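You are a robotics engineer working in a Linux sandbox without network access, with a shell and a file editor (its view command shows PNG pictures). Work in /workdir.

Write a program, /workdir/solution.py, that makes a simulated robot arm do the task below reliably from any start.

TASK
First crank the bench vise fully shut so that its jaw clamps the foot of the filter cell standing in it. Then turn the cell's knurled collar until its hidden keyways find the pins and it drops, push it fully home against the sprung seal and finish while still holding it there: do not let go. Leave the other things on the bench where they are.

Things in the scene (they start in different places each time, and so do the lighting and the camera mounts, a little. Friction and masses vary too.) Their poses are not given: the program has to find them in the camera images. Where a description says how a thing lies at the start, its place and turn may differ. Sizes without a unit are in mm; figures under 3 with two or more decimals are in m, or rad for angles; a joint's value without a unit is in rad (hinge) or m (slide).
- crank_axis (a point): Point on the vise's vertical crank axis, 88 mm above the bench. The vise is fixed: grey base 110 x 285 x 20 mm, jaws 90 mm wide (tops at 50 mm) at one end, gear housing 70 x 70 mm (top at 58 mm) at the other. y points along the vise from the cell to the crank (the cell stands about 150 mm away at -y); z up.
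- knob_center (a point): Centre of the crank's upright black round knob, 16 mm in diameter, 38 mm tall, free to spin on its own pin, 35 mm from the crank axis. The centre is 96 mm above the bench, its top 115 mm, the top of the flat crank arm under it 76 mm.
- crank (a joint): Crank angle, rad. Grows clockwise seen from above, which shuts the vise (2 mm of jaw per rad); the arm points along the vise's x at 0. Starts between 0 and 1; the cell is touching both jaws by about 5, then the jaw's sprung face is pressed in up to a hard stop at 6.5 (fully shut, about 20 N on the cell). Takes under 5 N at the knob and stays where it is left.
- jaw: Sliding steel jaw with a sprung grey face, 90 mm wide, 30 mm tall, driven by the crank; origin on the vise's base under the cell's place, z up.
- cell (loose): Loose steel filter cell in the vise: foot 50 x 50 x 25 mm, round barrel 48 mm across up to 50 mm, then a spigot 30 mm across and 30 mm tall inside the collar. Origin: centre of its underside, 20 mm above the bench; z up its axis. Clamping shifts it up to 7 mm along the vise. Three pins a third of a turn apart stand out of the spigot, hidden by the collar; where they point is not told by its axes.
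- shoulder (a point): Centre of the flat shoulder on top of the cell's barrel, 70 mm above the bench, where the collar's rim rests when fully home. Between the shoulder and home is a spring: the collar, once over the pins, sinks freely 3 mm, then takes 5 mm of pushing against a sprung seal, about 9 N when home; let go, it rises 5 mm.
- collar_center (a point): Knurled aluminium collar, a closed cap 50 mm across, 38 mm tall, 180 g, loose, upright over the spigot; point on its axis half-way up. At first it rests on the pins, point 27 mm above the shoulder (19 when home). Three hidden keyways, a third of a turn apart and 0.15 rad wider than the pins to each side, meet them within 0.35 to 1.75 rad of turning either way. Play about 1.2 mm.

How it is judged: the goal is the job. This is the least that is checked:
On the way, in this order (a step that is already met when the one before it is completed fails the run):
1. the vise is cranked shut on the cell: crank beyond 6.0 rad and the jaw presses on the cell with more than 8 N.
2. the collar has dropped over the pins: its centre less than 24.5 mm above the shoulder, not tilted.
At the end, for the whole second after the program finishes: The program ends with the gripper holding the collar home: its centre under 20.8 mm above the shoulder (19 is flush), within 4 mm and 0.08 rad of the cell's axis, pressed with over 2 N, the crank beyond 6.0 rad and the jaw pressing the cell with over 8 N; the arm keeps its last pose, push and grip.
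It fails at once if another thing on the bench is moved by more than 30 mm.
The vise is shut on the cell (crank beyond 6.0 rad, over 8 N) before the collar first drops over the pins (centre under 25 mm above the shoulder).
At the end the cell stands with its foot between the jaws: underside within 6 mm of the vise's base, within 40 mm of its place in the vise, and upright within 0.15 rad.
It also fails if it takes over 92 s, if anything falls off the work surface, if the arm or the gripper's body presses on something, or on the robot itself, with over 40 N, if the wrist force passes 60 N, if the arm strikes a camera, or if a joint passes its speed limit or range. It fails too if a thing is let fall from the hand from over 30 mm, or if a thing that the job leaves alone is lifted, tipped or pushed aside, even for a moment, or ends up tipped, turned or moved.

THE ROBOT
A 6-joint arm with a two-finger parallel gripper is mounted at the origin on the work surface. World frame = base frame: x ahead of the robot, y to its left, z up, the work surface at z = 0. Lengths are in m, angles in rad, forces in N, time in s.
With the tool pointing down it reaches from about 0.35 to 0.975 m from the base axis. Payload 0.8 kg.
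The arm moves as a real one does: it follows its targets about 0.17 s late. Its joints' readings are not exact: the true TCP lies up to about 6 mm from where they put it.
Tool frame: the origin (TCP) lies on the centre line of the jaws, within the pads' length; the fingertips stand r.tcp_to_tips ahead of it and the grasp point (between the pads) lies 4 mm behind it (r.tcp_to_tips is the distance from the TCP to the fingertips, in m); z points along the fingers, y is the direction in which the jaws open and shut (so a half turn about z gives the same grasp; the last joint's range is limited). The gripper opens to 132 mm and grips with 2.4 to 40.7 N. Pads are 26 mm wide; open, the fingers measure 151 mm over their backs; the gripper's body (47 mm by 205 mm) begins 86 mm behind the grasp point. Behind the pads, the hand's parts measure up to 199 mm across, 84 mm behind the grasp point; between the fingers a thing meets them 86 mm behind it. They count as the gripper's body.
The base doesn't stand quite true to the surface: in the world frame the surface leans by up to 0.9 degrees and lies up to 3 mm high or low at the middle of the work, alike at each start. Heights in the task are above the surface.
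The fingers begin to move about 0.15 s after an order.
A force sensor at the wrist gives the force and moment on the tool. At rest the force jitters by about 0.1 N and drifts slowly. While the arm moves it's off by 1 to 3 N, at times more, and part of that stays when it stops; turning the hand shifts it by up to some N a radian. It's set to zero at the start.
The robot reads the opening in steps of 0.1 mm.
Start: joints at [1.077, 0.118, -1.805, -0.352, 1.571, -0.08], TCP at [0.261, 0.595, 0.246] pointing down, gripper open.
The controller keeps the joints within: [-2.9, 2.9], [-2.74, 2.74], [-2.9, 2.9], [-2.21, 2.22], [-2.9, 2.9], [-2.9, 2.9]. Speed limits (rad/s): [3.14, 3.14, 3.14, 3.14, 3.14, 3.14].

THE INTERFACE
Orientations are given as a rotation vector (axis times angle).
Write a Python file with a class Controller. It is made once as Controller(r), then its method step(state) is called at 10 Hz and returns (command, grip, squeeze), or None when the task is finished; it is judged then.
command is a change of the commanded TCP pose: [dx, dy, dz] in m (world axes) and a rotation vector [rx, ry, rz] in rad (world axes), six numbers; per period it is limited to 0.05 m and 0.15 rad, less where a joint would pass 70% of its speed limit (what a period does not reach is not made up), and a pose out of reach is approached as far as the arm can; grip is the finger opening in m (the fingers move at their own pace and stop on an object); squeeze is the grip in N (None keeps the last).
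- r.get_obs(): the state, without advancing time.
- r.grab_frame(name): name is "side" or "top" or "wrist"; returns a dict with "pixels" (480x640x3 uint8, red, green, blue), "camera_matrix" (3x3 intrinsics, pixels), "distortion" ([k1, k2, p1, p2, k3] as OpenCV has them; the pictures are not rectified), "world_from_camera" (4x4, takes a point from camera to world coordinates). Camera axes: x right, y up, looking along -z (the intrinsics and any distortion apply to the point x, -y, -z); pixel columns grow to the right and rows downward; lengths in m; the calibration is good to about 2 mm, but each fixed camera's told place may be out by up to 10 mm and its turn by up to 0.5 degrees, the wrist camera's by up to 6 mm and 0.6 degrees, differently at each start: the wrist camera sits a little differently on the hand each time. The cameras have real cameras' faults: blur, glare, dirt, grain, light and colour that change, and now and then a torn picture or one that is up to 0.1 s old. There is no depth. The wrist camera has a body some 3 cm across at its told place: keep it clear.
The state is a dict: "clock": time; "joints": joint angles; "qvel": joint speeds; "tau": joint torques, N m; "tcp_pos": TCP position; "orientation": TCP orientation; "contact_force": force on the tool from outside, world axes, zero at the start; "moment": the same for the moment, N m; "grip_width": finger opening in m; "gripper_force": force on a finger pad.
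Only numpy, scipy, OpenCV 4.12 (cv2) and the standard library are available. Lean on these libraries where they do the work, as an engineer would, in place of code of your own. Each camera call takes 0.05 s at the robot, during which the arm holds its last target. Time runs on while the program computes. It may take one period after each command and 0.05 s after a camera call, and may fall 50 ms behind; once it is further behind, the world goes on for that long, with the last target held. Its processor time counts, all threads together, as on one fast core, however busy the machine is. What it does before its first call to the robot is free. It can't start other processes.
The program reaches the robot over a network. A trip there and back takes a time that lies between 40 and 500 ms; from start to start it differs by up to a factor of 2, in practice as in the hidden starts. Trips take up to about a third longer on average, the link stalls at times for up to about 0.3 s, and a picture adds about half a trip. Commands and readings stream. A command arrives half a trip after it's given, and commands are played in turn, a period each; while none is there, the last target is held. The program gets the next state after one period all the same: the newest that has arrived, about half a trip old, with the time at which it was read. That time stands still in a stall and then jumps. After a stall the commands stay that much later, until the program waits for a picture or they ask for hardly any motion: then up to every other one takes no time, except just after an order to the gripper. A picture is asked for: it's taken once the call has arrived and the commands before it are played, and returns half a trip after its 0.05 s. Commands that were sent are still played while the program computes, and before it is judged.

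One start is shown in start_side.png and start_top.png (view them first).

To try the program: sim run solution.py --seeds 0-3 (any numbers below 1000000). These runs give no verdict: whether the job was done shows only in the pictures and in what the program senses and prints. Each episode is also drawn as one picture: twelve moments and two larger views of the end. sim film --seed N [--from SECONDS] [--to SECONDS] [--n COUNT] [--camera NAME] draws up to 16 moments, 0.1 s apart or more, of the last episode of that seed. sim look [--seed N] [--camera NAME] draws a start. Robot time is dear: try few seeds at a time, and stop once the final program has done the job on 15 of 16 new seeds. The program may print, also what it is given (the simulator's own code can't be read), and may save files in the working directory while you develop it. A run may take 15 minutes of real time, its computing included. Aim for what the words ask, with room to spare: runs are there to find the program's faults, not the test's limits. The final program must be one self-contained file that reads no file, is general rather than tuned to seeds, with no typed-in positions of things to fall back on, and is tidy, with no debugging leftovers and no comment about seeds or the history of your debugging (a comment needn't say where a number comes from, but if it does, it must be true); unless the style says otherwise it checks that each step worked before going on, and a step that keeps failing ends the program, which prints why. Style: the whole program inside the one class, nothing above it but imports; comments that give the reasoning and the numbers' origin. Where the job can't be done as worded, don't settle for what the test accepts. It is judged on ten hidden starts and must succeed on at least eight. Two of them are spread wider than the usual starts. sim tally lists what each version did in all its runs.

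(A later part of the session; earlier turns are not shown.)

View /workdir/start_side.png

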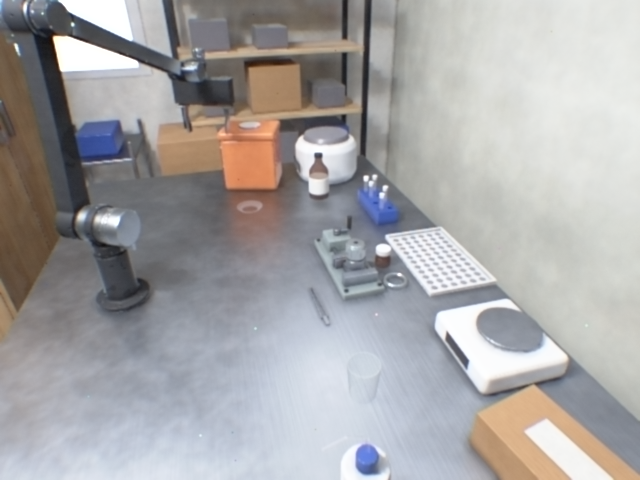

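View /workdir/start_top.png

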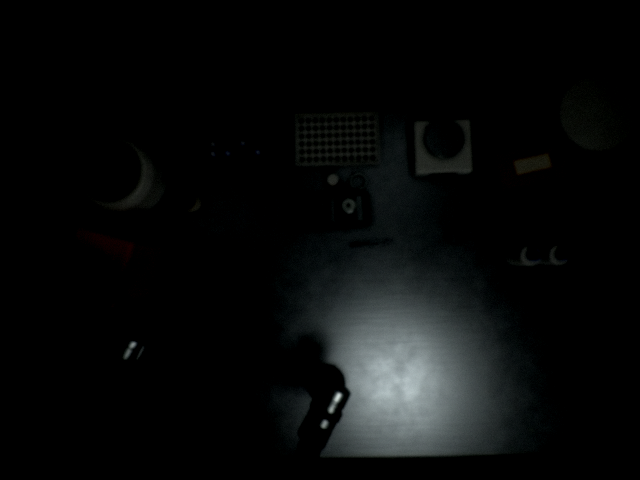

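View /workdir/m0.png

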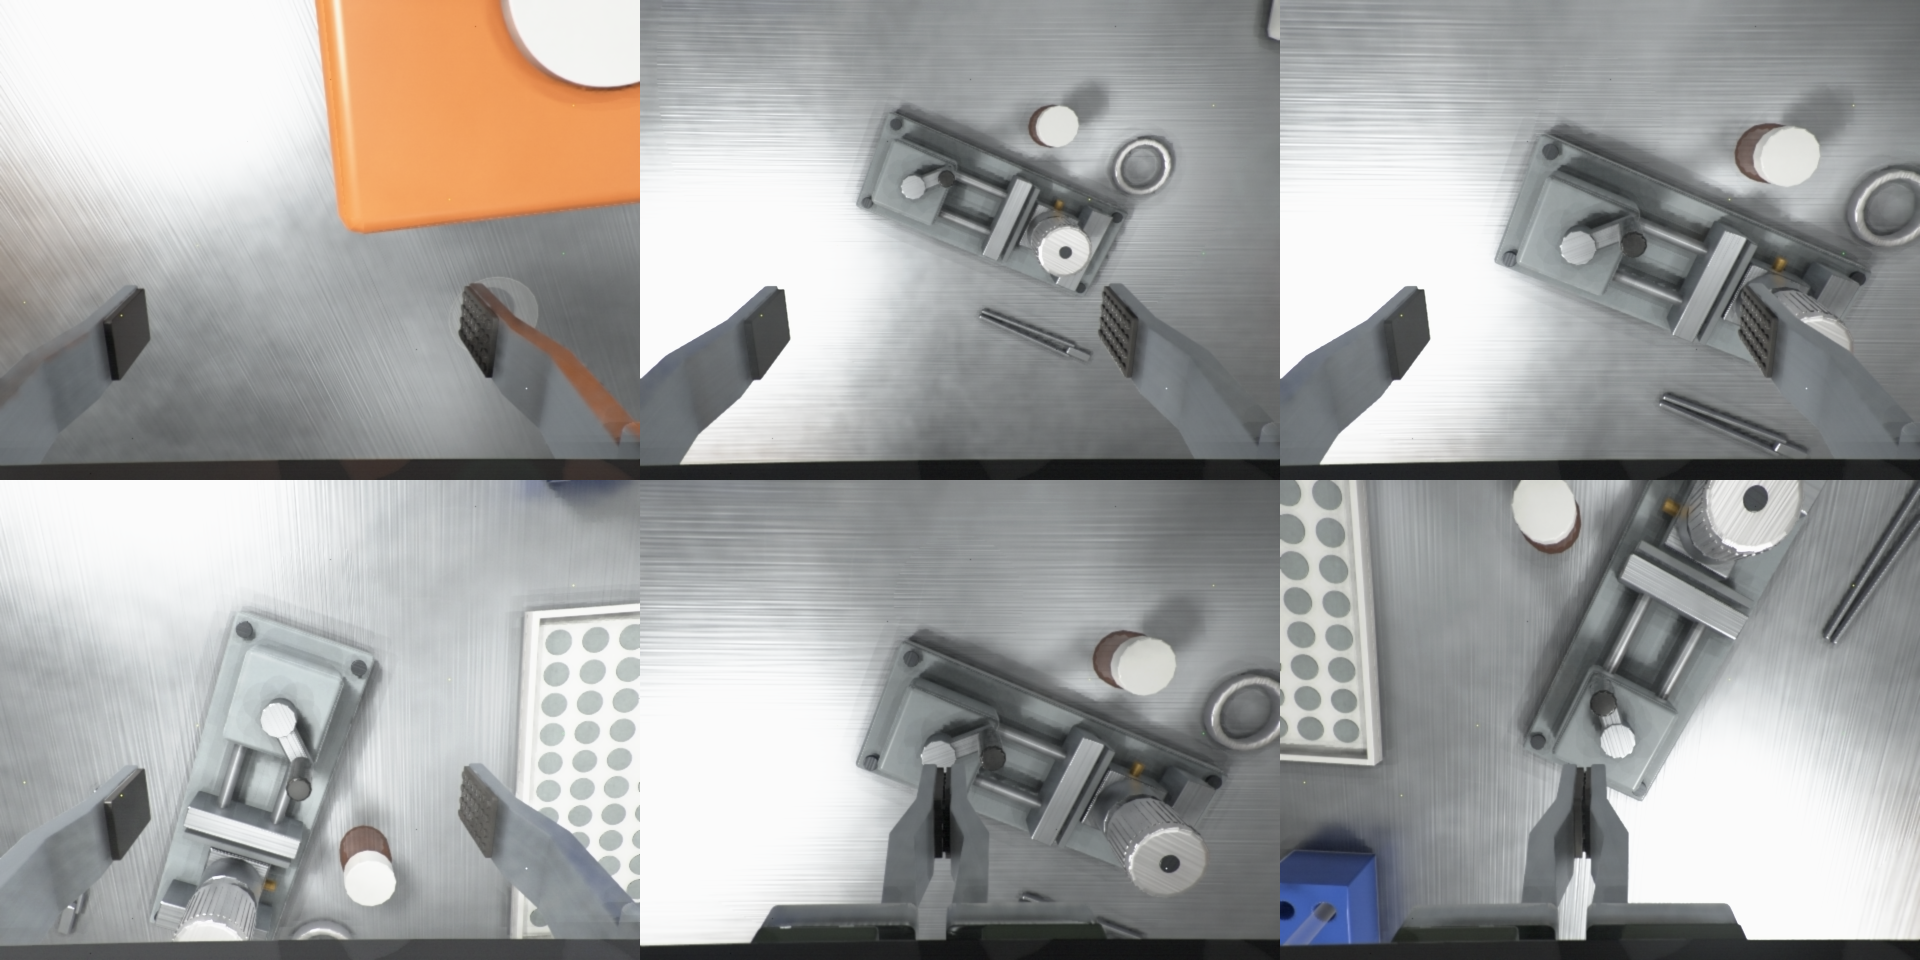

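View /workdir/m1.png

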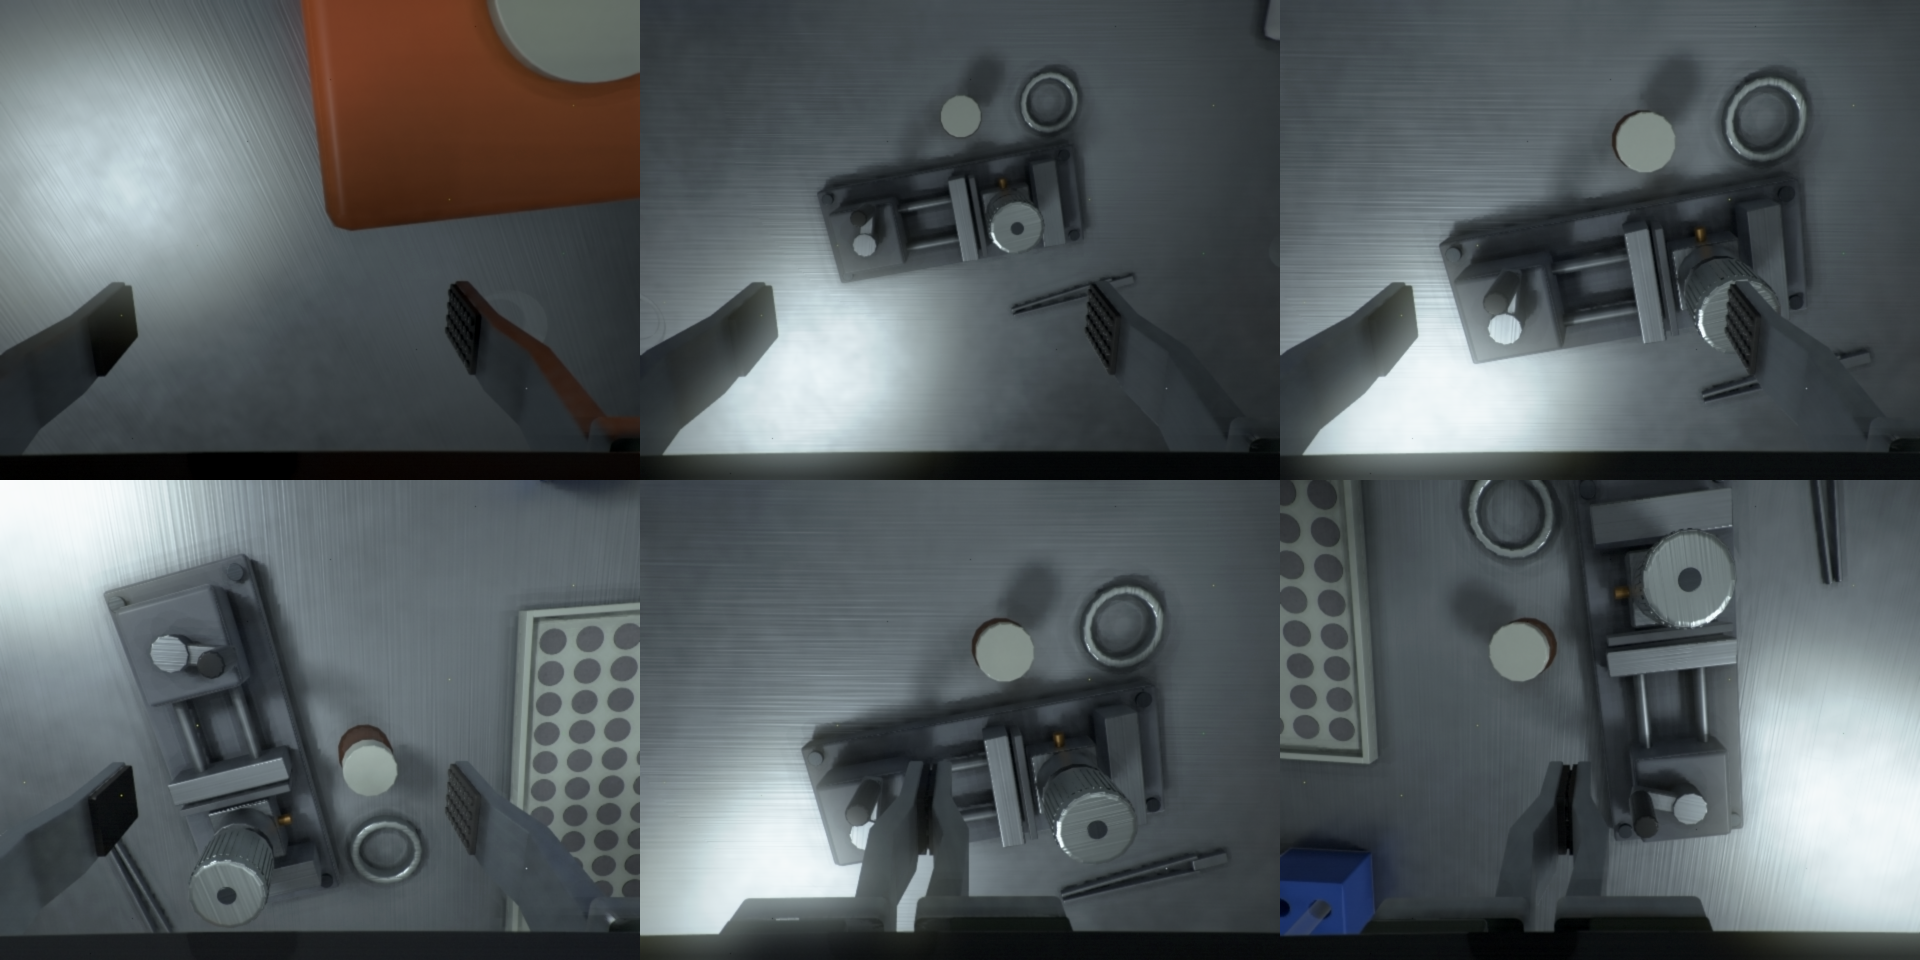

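```bash
cd /workdir; cat > v2.py <<'E'
import pickle,glob,cv2,numpy as np
def proj(F,P):
    T=np.linalg.inv(F['world_from_camera']);q=(P@T[:3,:3].T+T[:3,3])*[1,-1,-1]
    u=q[...,:2]/q[...,2:];r2=(u**2).sum(-1,keepdims=True);d=F['distortion'];u=u*(1+d[0]*r2+d[1]*r2*r2)
    K=F['camera_matrix'];return u*[K[0,0],K[1,1]]+K[:2,2]
def ortho(F,z,c,h,s):
    a=np.arange(h,-h,-s);X,Y=np.meshgrid(c[0]+a,c[1]+a,indexing='ij')
    uv=proj(F,np.stack([X,Y,X*0+z],-1)).astype(np.float32)
    return cv2.remap(F['pixels'][...,::-1],uv[...,0],uv[...,1],cv2.INTER_CUBIC)
if __name__=='__main__':
  fs=[pickle.load(open(f,'rb'))[1] for f in sorted(glob.glob('d/ex1_*'))]
  def cr(F,x,y): return cv2.resize(F['pixels'][y-80:y+80,x-80:x+80,::-1],None,fx=4,fy=4,interpolation=cv2.INTER_CUBIC)
  a=[cr(fs[0][5][1],285,265),cr(fs[0][6][1],520,370),cr(fs[0][4][1],310,235)]
  b=[cr(fs[1][5][1],185,175),cr(fs[1][7][1],400,100),cr(fs[1][4][1],225,310)]
  cv2.imwrite('m0.png',np.vstack([np.hstack(a),np.hstack(b)]))
E
python3 v2.py
```

View /workdir/m0.png

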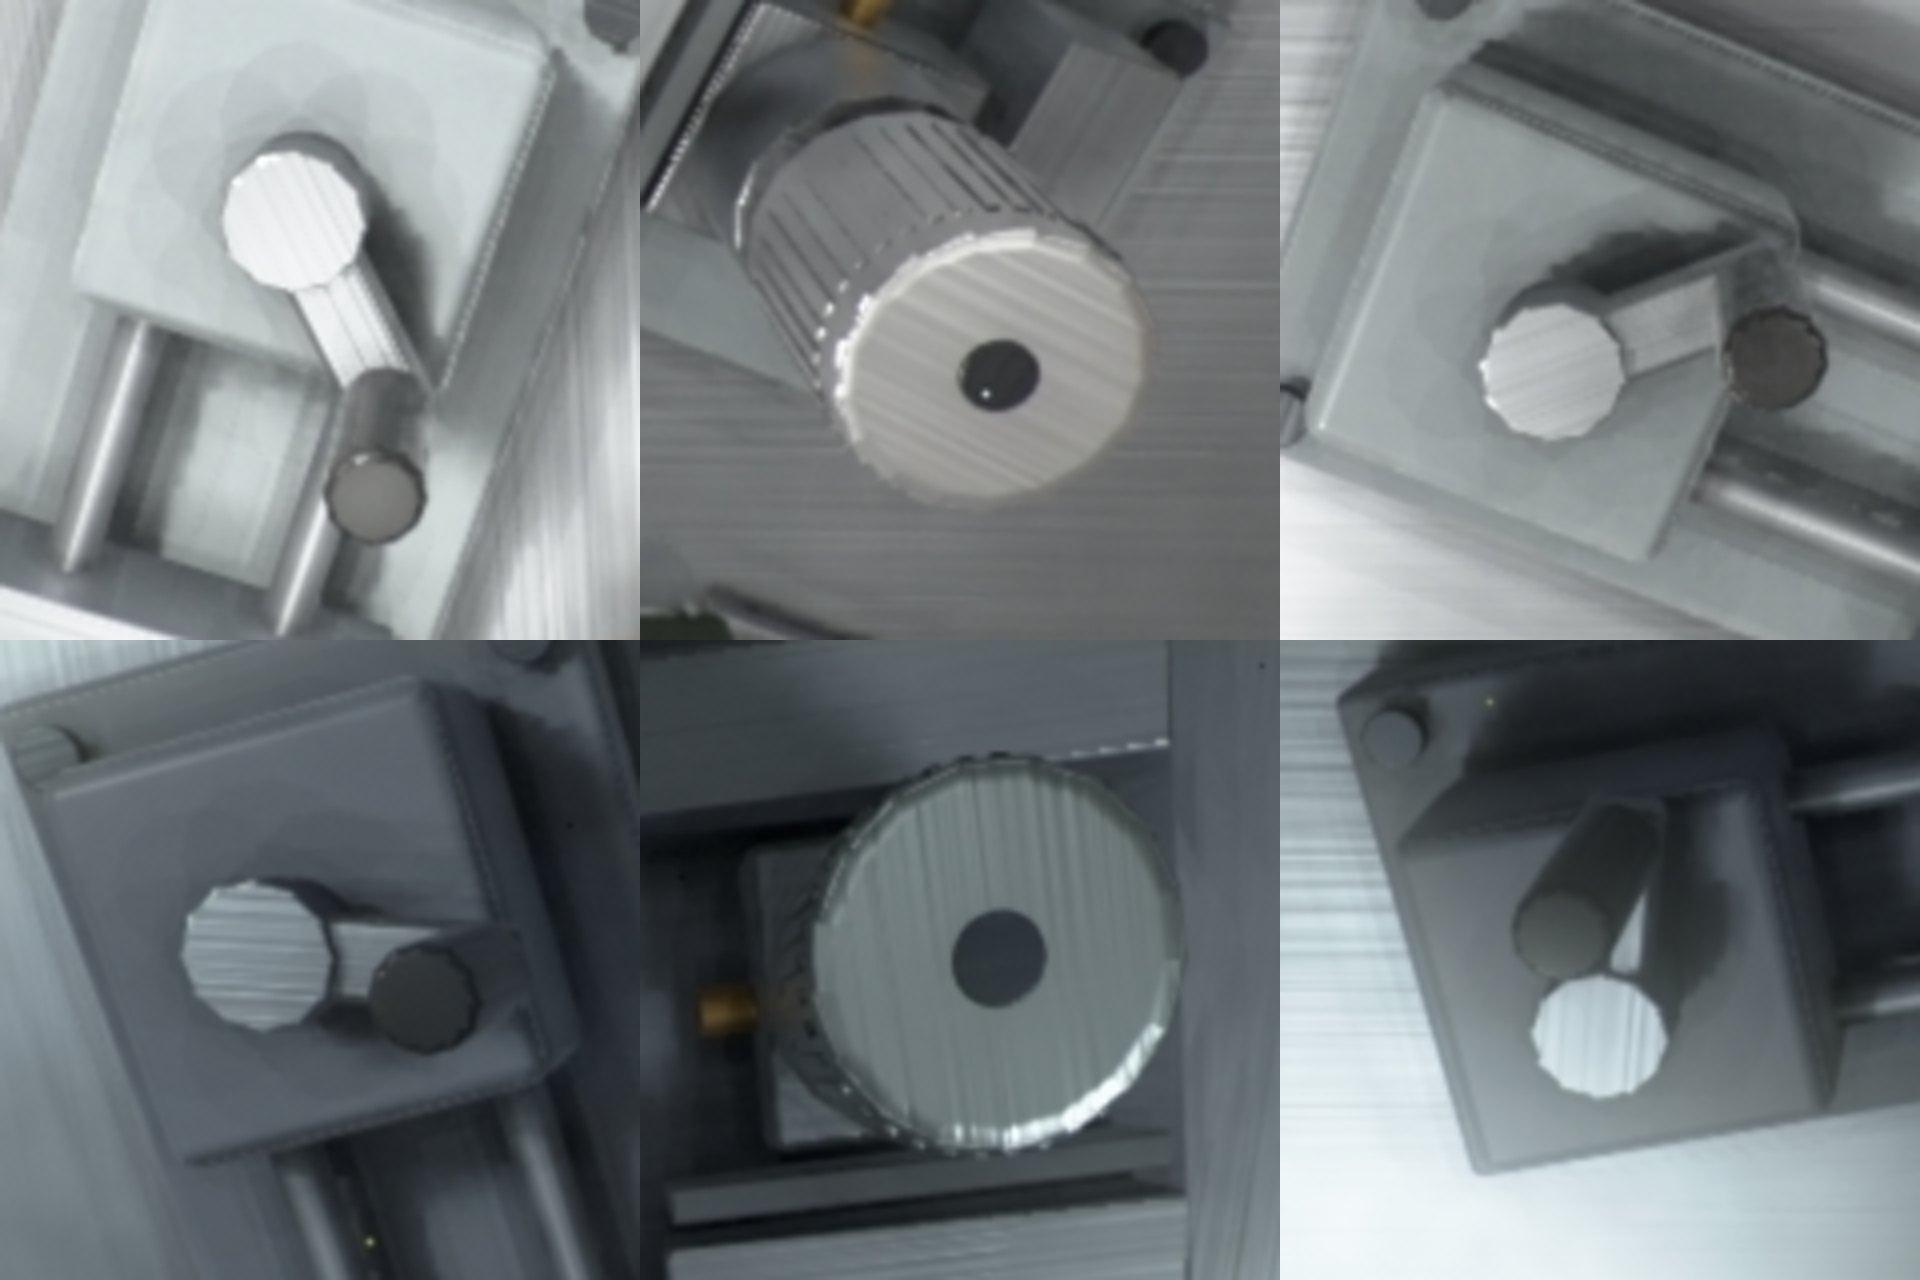

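```bash
cd /workdir; cat > v3.py <<'E'
import pickle,glob,cv2,numpy as np,time
from v2 import proj
from scipy.optimize import least_squares
from scipy.spatial.transform import Rotation as R
from scipy.ndimage import map_coordinates
np.set_printoptions(precision=4,suppress=True,linewidth=200)
def back(F,uv,z):
    n=cv2.undistortPoints(np.array(uv,float).reshape(-1,1,2),F['camera_matrix'],F['distortion'])[0,0]
    T=F['world_from_camera'];d=T[:3,:3]@[n[0],-n[1],-1];return T[:3,3]+d*(z-T[2,3])/d[2]
def fit(F,P,r,sign):
    g=cv2.GaussianBlur(np.log(F['pixels'].astype(np.float32).mean(2)+8),(0,0),.7)
    a=np.linspace(0,2*np.pi,48,endpoint=False);U=np.c_[np.cos(a),np.sin(a),0*a];P=P.copy()
    for w in (.004,.002,.0015):
        rr=r+np.linspace(-w,w,41);uv=proj(F,P+U[:,None]*rr[None,:,None])
        v=np.gradient(map_coordinates(g,[uv[...,1],uv[...,0]],order=1),axis=1)*sign
        e=rr[v.argmax(1)]
        s=least_squares(lambda x:(e-U[:,:2]@x[:2]-x[2])*1e3,[0,0,r],loss='cauchy',f_scale=.3);P[:2]+=s.x[:2];r=s.x[2]
    return P,r,np.mean(abs(s.fun)<.5)
seeds=[{3:[(272,187),(306,178),(425,252)],4:[(298,245),(354,244),None],5:[(278,239),(299,309),None],6:[None,(353,277),(529,383)],7:[(337,261),(324,223),(475,18)]},
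{3:[(224,245),(217,218),(377,228)],4:[(225,328),(215,303),None],5:[(170,174),(211,184),(227,415)],6:[None,None,(457,349)],7:[(410,327),None,(409,99)]}]
for f,S in zip(sorted(glob.glob('d/ex1_*')),seeds):
    fr=pickle.load(open(f,'rb'))[1];obs=[]
    for i,L in S.items():
        F=fr[i][1]
        for k,(uv,z,r,sg) in enumerate(zip(L,(.082,.115,.116),(.012,.008,.006),(-1,1,1))):
            if uv is None: continue
            P,rr,q=fit(F,back(F,uv,z),r,sg);print(i,k,P,round(rr,4),q);obs.append((F,k,proj(F,P),rr,z))
    def res(x):
        D=np.eye(4);D[:3,:3]=R.from_rotvec(x[12:15]).as_matrix();D[:3,3]=x[9:12]
        return np.r_[np.concatenate([proj(dict(F,world_from_camera=F['world_from_camera']@D),x[3*k:3*k+3])-uv for F,k,uv,_,_ in obs]),x[9:12]/.004,x[12:]/.006]
    s=least_squares(res,np.r_[[.58,.05,.1]*3,np.zeros(6)],x_scale=.01);print(s.x[:9].reshape(3,3),s.x[9:],s.fun.round(1))
    print(np.linalg.norm(s.x[:2]-s.x[3:5]),np.linalg.norm(s.x[:2]-s.x[6:8]))
E
python3 v3.py
```

```text
3 0 [0.5576 0.0385 0.082 ] 0.0111 0.8333333333333334
3 1 [0.5699 0.0057 0.115 ] 0.0073 0.7291666666666666
3 2 [ 0.5044 -0.1012  0.116 ] 0.0055 0.875
4 0 [0.5585 0.0375 0.082 ] 0.0111 0.9791666666666666
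4 1 [0.5702 0.0046 0.115 ] 0.0074 0.875
5 0 [0.5608 0.0346 0.082 ] 0.0111 0.875
5 1 [0.5732 0.0016 0.115 ] 0.0076 0.7916666666666666
6 1 [0.5704 0.0047 0.115 ] 0.0075 0.8333333333333334
6 2 [ 0.5049 -0.1024  0.116 ] 0.0058 0.9375
7 0 [0.5612 0.0395 0.082 ] 0.0111 0.9583333333333334
7 1 [0.5731 0.0077 0.115 ] 0.0074 0.8958333333333334
7 2 [ 0.508 -0.099  0.116] 0.0058 0.9791666666666666
[[ 0.561   0.0373  0.0797]
 [ 0.5733  0.0047  0.1149]
 [ 0.5081 -0.1018  0.117 ]] [-0.0009  0.0022  0.0006  0.0029 -0.0045 -0.0029] [ 0.5 -0.1  0.3  0.   0.1 -0.2  0.1  0.  -0.2 -0.2 -0.1 -0.2 -0.2  0.1 -0.   0.1 -0.1  0.1  0.   0.3 -0.1 -0.   0.  -0.  -0.2  0.6  0.1  0.5 -0.7 -0.5]
0.034832507517035156 0.14882860878043697
3 0 [0.5003 0.0875 0.082 ] 0.0111 0.8541666666666666
3 1 [0.5342 0.0833 0.115 ] 0.0076 0.8125
3 2 [ 0.5263 -0.0572  0.116 ] 0.0056 0.9375
4 0 [0.5017 0.0867 0.082 ] 0.011 0.9375
4 1 [0.535  0.0829 0.115 ] 0.0078 0.7291666666666666
5 0 [0.4983 0.0806 0.082 ] 0.0111 1.0
5 1 [0.5319 0.0763 0.115 ] 0.0075 0.8541666666666666
5 2 [ 0.5237 -0.0658  0.116 ] 0.0059 0.9166666666666666
6 2 [ 0.5267 -0.0576  0.116 ] 0.0059 0.9583333333333334
7 0 [0.5088 0.083  0.082 ] 0.0111 0.9791666666666666
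7 2 [ 0.5346 -0.0599  0.116 ] 0.0058 1.0
[[ 0.5019  0.0825  0.0763]
 [ 0.5365  0.0782  0.1117]
 [ 0.5295 -0.0631  0.1159]] [ 0.0045  0.0022  0.0006  0.0021 -0.0035 -0.0002] [ 0.2 -0.  -0.1  0.1 -0.  -0.1 -0.  -0.1  0.  -0.2 -0.1  0.  -0.1  0.1  0.1 -0.1  0.1  0.   0.1  0.1  0.1  0.   1.1  0.6  0.1  0.3 -0.6 -0. ]
0.03486535004730015 0.1481949003811774
```

```bash
cd /workdir; cat > solution.py <<'E'
import cv2
import numpy as np
from scipy.ndimage import map_coordinates, maximum_filter
from scipy.optimize import least_squares
from scipy.spatial.transform import Rotation


class Controller:
    class Failed(Exception):
        """A step that did not work; the text says why."""

    DT = 0.1
    OPEN = 0.132
    CRANK_RADIUS = 0.035
    CRANK_STOP = 6.5
    # name: (height of top, radius, +1 dark inside / -1 bright inside)
    DISCS = {"hub": (0.080, 0.0111, -1), "knob": (0.115, 0.0075, 1), "dot": (0.116, 0.0058, 1)}
    COLLAR_RIM = 0.024
    LOOKOUTS = ((0.56, 0.0), (0.56, -0.2), (0.70, 0.0), (0.56, 0.2), (0.44, 0.0))

    def __init__(self, r):
        self.r = r
        self.pos = np.array([0.261, 0.595, 0.246])
        self.yaw = 1.077 + 0.08
        self.grip, self.squeeze = self.OPEN, 10.0
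        self.mount = np.zeros(6)
        self.sightings = []
        self.points = {}
        self.history = []
        self.job = self.run()

    def step(self, state):
        self.state = state
        if not self.history or state["clock"] > self.history[-1]["clock"]:
            self.history.append(state)
        try:
            return next(self.job, None)
        except self.Failed as why:
            print(f"Stopped at {state['clock']:.1f} s: {why}")
            return None

    def run(self):
        yield from self.find_vise()
        yield from self.measure_vise()
        yield from self.shut_vise()
        yield from self.seat_collar()

    # ---- motion
    def command(self, pos=None, yaw=None):
        pos = self.pos if pos is None else np.array(pos, float)
        yaw = self.yaw if yaw is None else yaw
        change = np.r_[pos - self.pos, 0.0, 0.0, yaw - self.yaw]
        self.pos, self.yaw = pos, yaw
        return change, self.grip, self.squeeze

    def wait(self, seconds):
        for _ in range(round(seconds / self.DT)):
            yield self.command()

    def move(self, pos, yaw=None, speed=0.25):
        p0, yaw0 = self.pos, self.yaw
        yaw = yaw0 if yaw is None else yaw
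        n = int(max(np.linalg.norm(pos - p0) / speed, abs(yaw - yaw0) / 0.9, 0.4) / self.DT) + 1
        for u in np.arange(1, n + 1) / n:
            u = u * u * (3 - 2 * u)
            yield self.command(p0 + u * (pos - p0), yaw0 + u * (yaw - yaw0))

    def recent(self, key, n=3):
        return np.array([s[key] for s in self.history[-n:]])

    def settle(self, tolerance=0.0015):
        for _ in range(30):
            yield self.command()
            if (np.abs(self.recent("tcp_pos") - self.pos).max() < tolerance
                    and np.abs(self.state["qvel"]).max() < 0.02):
                return

    def fingers(self, opening, squeeze=None):
        self.grip, self.squeeze = opening, squeeze or self.squeeze
        before = self.state["grip_width"]
        for _ in range(30):
            yield self.command()
            widths = self.recent("grip_width")
            if np.ptp(widths) < 0.0003 and (abs(widths[-1] - before) > 0.002 or abs(widths[-1] - opening) < 0.002):
                return

    @staticmethod
    def heading(angle):
        return np.array([np.cos(angle), np.sin(angle), 0.0])

    # ---- vision
    def picture(self):
        frame = self.r.grab_frame("wrist")
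        grey = frame["pixels"].astype(np.float32).mean(axis=2)
        frame["grey"] = cv2.GaussianBlur(np.log(grey + 8), (0, 0), 0.7)
        return frame

    def project(self, frame, points, mount=None):
        mount = self.mount if mount is None else mount
        pose = frame["world_from_camera"]
        local = (points - pose[:3, 3]) @ pose[:3, :3] - mount[:3]
        local = local @ Rotation.from_rotvec(mount[3:]).as_matrix() * [1, -1, -1]
        flat = local[..., :2] / local[..., 2:]
        r2 = (flat ** 2).sum(axis=-1, keepdims=True)
        k, (k1, k2, _, _, k3) = frame["camera_matrix"], frame["distortion"]
        return flat * (1 + r2 * (k1 + r2 * (k2 + r2 * k3))) * k.diagonal()[:2] + k[:2, 2]

    def disc_map(self, frame, name, centre, half, cell):
        _, radius, sign = self.DISCS[name]
        ticks = np.arange(-half, half + cell / 2, cell)
        grid = centre + np.stack(np.meshgrid(ticks, ticks, [0.0], indexing="ij"), -1)[:, :, 0]
        plan = cv2.remap(frame["grey"], self.project(frame, grid).astype(np.float32), None,
                         cv2.INTER_LINEAR, borderMode=cv2.BORDER_REPLICATE)
        slope = (cv2.Sobel(plan, cv2.CV_32F, 0, 1) + 1j * cv2.Sobel(plan, cv2.CV_32F, 1, 0)) / (8e3 * cell)
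        strength = np.abs(slope) + 1e-9
        weight = strength / (strength + 0.02)

        def ring(r, order):
            n = int(r / cell) + 3
            x, y = np.mgrid[-n:n + 1, -n:n + 1]
            band = np.exp(-0.5 * ((np.hypot(x, y) - r / cell) / 0.8) ** 2)
            kernel = band / band.sum() * np.exp(1j * order * np.arctan2(y, x))
            field = weight * (slope / strength) ** order
            return sum(cv2.filter2D(part(field).astype(np.float32), -1, part(kernel))
                       for part in (np.real, np.imag))

        score = (sign * ring(radius, 1) + ring(radius, 2)) / 2
        if name == "dot":
            score = (2 * score + ring(self.COLLAR_RIM, 2)) / 3
        return grid, score

    def search(self, frame):
        peaks = {}
        pose = frame["world_from_camera"]
        for name, (z, _, _) in self.DISCS.items():
            centre = pose[:3, 3] - pose[:3, 2] * (pose[2, 3] - z) / pose[2, 2]
            grid, score = self.disc_map(frame, name, centre, 0.30, 0.001)
            keep = (score == maximum_filter(score, 7)) & (score > 0.15)
            order = np.argsort(-score[keep])[:200 if name == "knob" else 20]
            peaks[name] = list(zip(grid[keep][order], score[keep][order]))
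        found = []
        for dot, dot_score in peaks["dot"]:
            for hub, hub_score in peaks["hub"]:
                if abs(np.linalg.norm((hub - dot)[:2]) - 0.150) > 0.015:
                    continue
                for knob, knob_score in peaks["knob"]:
                    if abs(np.linalg.norm((knob - hub)[:2]) - self.CRANK_RADIUS) > 0.004:
                        continue
                    points = {"hub": hub, "knob": knob, "dot": dot}
                    if -0.25 < self.crank_angle(points) < 1.25:
                        found.append((dot_score + hub_score + knob_score, points))
        return max(found, key=lambda f: f[0], default=(0.0, None))

    @staticmethod
    def vise_yaw(points):
        along = points["hub"] - points["dot"]
        return np.arctan2(-along[0], along[1])

    def crank_angle(self, points):
        arm = points["knob"] - points["hub"]
        return (self.vise_yaw(points) - np.arctan2(arm[1], arm[0]) + np.pi) % (2 * np.pi) - np.pi

    def find_disc(self, frame, name, guess, reach):
        _, radius, sign = self.DISCS[name]
        grid, score = self.disc_map(frame, name, guess, reach + 0.028, 0.0006)
        score[np.linalg.norm(grid - guess, axis=-1) > reach] = -1
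        centre = grid.reshape(-1, 3)[score.argmax()].copy()
        angles = np.linspace(0, 2 * np.pi, 48, endpoint=False)
        rays = np.c_[np.cos(angles), np.sin(angles), 0 * angles]
        radii = radius + np.linspace(-0.0015, 0.0015, 31)
        for _ in range(2):
            uv = self.project(frame, centre + rays[:, None] * radii[:, None])
            profile = map_coordinates(frame["grey"], [uv[..., 1], uv[..., 0]], order=1)
            edge = radii[(sign * np.gradient(profile, axis=1)).argmax(axis=1)]
            fit = least_squares(lambda x: edge - rays[:, :2] @ x[:2] - x[2], [0, 0, radius],
                                loss="cauchy", f_scale=0.0003, x_scale=0.001, gtol=None)
            centre[:2] += fit.x[:2]
        self.note("disc", name, centre, score.max(), np.mean(np.abs(fit.fun) < 0.0005), fit.x[2])
        if score.max() < 0.2 or np.mean(np.abs(fit.fun) < 0.0005) < 0.55:
            return None
        return centre

    def note(self, *a):
        pass

    def adjust(self):
        def unpack(x):
            return {name: x[6 + 3 * i:9 + 3 * i] for i, name in enumerate(self.DISCS)}

        def misfit(x):
            p = unpack(x)
            rise = {name: p[name][2] - self.DISCS[name][0] for name in p}
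            pixels = [(self.project(frame, p[name], x[:6]) - uv) / 0.5 for frame, name, uv in self.sightings]
            return np.r_[np.ravel(pixels), x[:3] / 0.004, x[3:6] / 0.006, rise["hub"] / 0.006,
                         (rise["knob"] - rise["hub"]) / 0.0005, (rise["dot"] - rise["hub"]) / 0.002,
                         (np.linalg.norm((p["knob"] - p["hub"])[:2]) - self.CRANK_RADIUS) / 0.0003]

        start = np.r_[self.mount, np.ravel([self.points[name] for name in self.DISCS])]
        fit = least_squares(misfit, start, loss="soft_l1", f_scale=2.0, x_scale=0.001)
        self.mount, self.points = fit.x[:6], unpack(fit.x)
        self.note("adjust", self.mount, self.points, np.abs(fit.fun).max())

    # ---- steps
    def find_vise(self):
        for x, y in self.LOOKOUTS:
            yield from self.move(np.array([x, y, 0.38]), 0.0, speed=0.3)
            yield from self.settle(0.005)
            score, points = self.search(self.picture())
            self.note("search", score, points)
            if score > 1.0:
                self.points = points
                return
        raise self.Failed("the vise was not found")

    def measure_vise(self):
        for turn in (1.1, 0.0, -1.1):
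            yaw = self.vise_yaw(self.points) + turn
            spot = (self.points["hub"] + self.points["dot"]) / 2 - 0.03 * self.heading(yaw)
            yield from self.move(np.r_[spot[:2], 0.19], yaw)
            yield from self.settle()
            frame = self.picture()
            for name in self.DISCS:
                centre = self.find_disc(frame, name, self.points[name], 0.014)
                if centre is not None:
                    self.sightings.append((frame, name, self.project(frame, centre)))
            self.adjust()

    def shut_vise(self):
        hub, knob = self.points["hub"], self.points["knob"]
        yaw = self.vise_yaw(self.points)
        angle = self.crank_angle(self.points)
        self.note("crank", angle, yaw)
        self.grip = 0.05
        yield from self.move(knob + [0, 0, 0.03], yaw)
        yield from self.settle()
        yield from self.move(knob - [0, 0, 0.016], speed=0.06)
        yield from self.settle()
        yield from self.fingers(0.0, 15.0)
        self.note("gripped", self.state["grip_width"], self.state["tcp_pos"] - self.pos)
        centre = np.r_[hub[:2], self.pos[2]]
        zero = self.recent("contact_force").mean(0)
        while angle < 6.8 and np.linalg.norm(self.state["contact_force"] - zero) < 15:
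            angle += 0.05
            yield self.command(centre + self.CRANK_RADIUS * self.heading(yaw - angle))
        self.note("end", angle)
        yield from self.wait(1.5)
        yield from self.move(self.state["tcp_pos"])
        yield from self.wait(0.5)
        yield from self.fingers(0.05)
        yield from self.move(self.pos + [0, 0, 0.06])
        self.grip = self.OPEN

    def seat_collar(self):
        yaw = self.vise_yaw(self.points)
        spot = (self.points["hub"] + self.points["dot"]) / 2 - 0.03 * self.heading(yaw)
        yield from self.move(np.r_[spot[:2], 0.19], yaw)
        yield from self.settle()
        frame = self.picture()
        knob = self.find_disc(frame, "knob", self.points["hub"] + 0.035 * self.heading(yaw - 6.5) + [0, 0, 0.035], 0.014)
        dot = self.find_disc(frame, "dot", self.points["dot"], 0.014)
        self.note("crank after", self.crank_angle(dict(self.points, knob=knob)) + 2 * np.pi, dot - self.points["dot"])
        self.grip = 0.08
        yield from self.move(dot + [0, 0, 0.03], yaw + 1.1)
        yield from self.settle()
        yield from self.move(dot - [0, 0, 0.018], speed=0.06)
        yield from self.settle()
        yield from self.fingers(0.0, 15.0)
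        yield from self.wait(0.5)
        self.note("gripped", self.state["grip_width"], self.state["tcp_pos"] - self.pos)
        zero = self.recent("contact_force").mean(0)
        z0 = self.state["tcp_pos"][2]
        for _ in range(15):
            if (self.state["contact_force"] - zero)[2] > 4:
                break
            yield self.command(self.pos - [0, 0, 0.0003])
        yield from self.wait(1.5)
        self.note("turn")
        for _ in range(75):
            if self.state["tcp_pos"][2] < z0 - 0.003 or abs(self.state["moment"][2]) > 0.4:
                break
            yield self.command(yaw=self.yaw - 0.03)
        self.note("push")
        self.squeeze = 30
        yield from self.wait(1.5)
        for _ in range(50):
            if (self.state["contact_force"] - zero)[2] > 13:
                break
            yield self.command(self.pos - [0, 0, 0.0004])
        self.note("hold")
        for _ in range(30):
            if (self.state["contact_force"] - zero)[2] > 25:
                break
            yield self.command()
E
cat > harness.txt <<'E'

import pickle, time
np.set_printoptions(precision=4, suppress=True, linewidth=200)
_Base = Controller
class Controller(_Base):
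    def __init__(s, r):
        s.log=[]; s.frames=[]; s.notes=[]
        super().__init__(r)
    def note(s,*a):
        s.notes.append((s.state['clock'],a))
    def picture(s):
        f=super().picture(); s.frames.append(({k:v for k,v in f.items() if k!='grey'},s.state['clock'])); return f
    def step(s, st):
        c=super().step(st)
        s.log.append((st,s.pos.copy(),s.yaw,s.grip,s.squeeze))
        if c is None:
            n='/workdir/d/run_%d.pkl'%int(time.time()*1000); print(n)
            pickle.dump((s.log,s.frames,s.notes),open(n,'wb'))
        return c
E
cat > show.py <<'E'
import pickle,sys,numpy as np
from scipy.spatial.transform import Rotation as R
np.set_printoptions(precision=4,suppress=True,linewidth=220)
log,fr,notes=pickle.load(open(sys.argv[1],'rb'))
for t,a in notes: print('%.1f'%t,*[round(float(x),4) if isinstance(x,(float,np.floating)) else x for x in a])
if len(sys.argv)>2:
  a,b,k=float(sys.argv[2]),float(sys.argv[3]),int(sys.argv[4])
  f=lambda v,n=1:' '.join('%6.*f'%(n,x) for x in v)
  for st,p,y,g,q in log[::k]:
    if a<=st['clock']<=b:
      e=(R.from_rotvec(st['orientation'])*R.from_euler('xz',[np.pi,y]).inv()).as_rotvec()
      print('%.1f'%st['clock'],f(p*1e3),'%.2f'%y,'|',f((st['tcp_pos']-p)*1e3),'|',f(e,3),'|',f(st['contact_force']),'|',f(st['moment'],2),'%.1f %.0f'%(st['grip_width']*1e3,st['gripper_force']))
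E
cat > t1.py <<'E'
import pickle,glob,time,numpy as np,cv2
from solution import Controller
np.set_printoptions(precision=4,suppress=True,linewidth=220)
for f in sorted(glob.glob('d/ex1_*')):
    fr=pickle.load(open(f,'rb'))[1]
    class r: grab_frame=staticmethod(lambda n:fr[3][1])
    c=Controller(r);c.note=print;t=time.process_time();F=c.picture();s,p=c.search(F);print(s,p,time.process_time()-t)
    for n in p: c.find_disc(F,n,p[n],.014)
    print(time.process_time()-t)
E
python3 t1.py
```

```text
2.1168747 {'hub': array([0.557 , 0.0393, 0.08  ]), 'knob': array([0.5699, 0.0052, 0.115 ]), 'dot': array([ 0.5041, -0.1008,  0.116 ])} 0.5582679629999998
disc hub [0.5573 0.0387 0.08  ] 0.82247144 0.8541666666666666 0.011145041750905842
disc knob [0.5699 0.0058 0.115 ] 0.629528 0.75 0.007327185333392102
disc dot [ 0.5044 -0.1012  0.116 ] 0.820035 0.8958333333333334 0.0055056636703366135
0.6148781859999999
2.2900562 {'hub': array([0.499 , 0.0882, 0.08  ]), 'knob': array([0.5349, 0.0831, 0.115 ]), 'dot': array([ 0.5261, -0.0569,  0.116 ])} 0.5207829690000003
disc hub [0.4997 0.0879 0.08  ] 0.8736388 0.8125 0.011127805601074283
disc knob [0.5342 0.0833 0.115 ] 0.7180698 0.8333333333333334 0.00762227503343058
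disc dot [ 0.5263 -0.0573  0.116 ] 0.838799 1.0 0.005641581492357561
0.581969714
```

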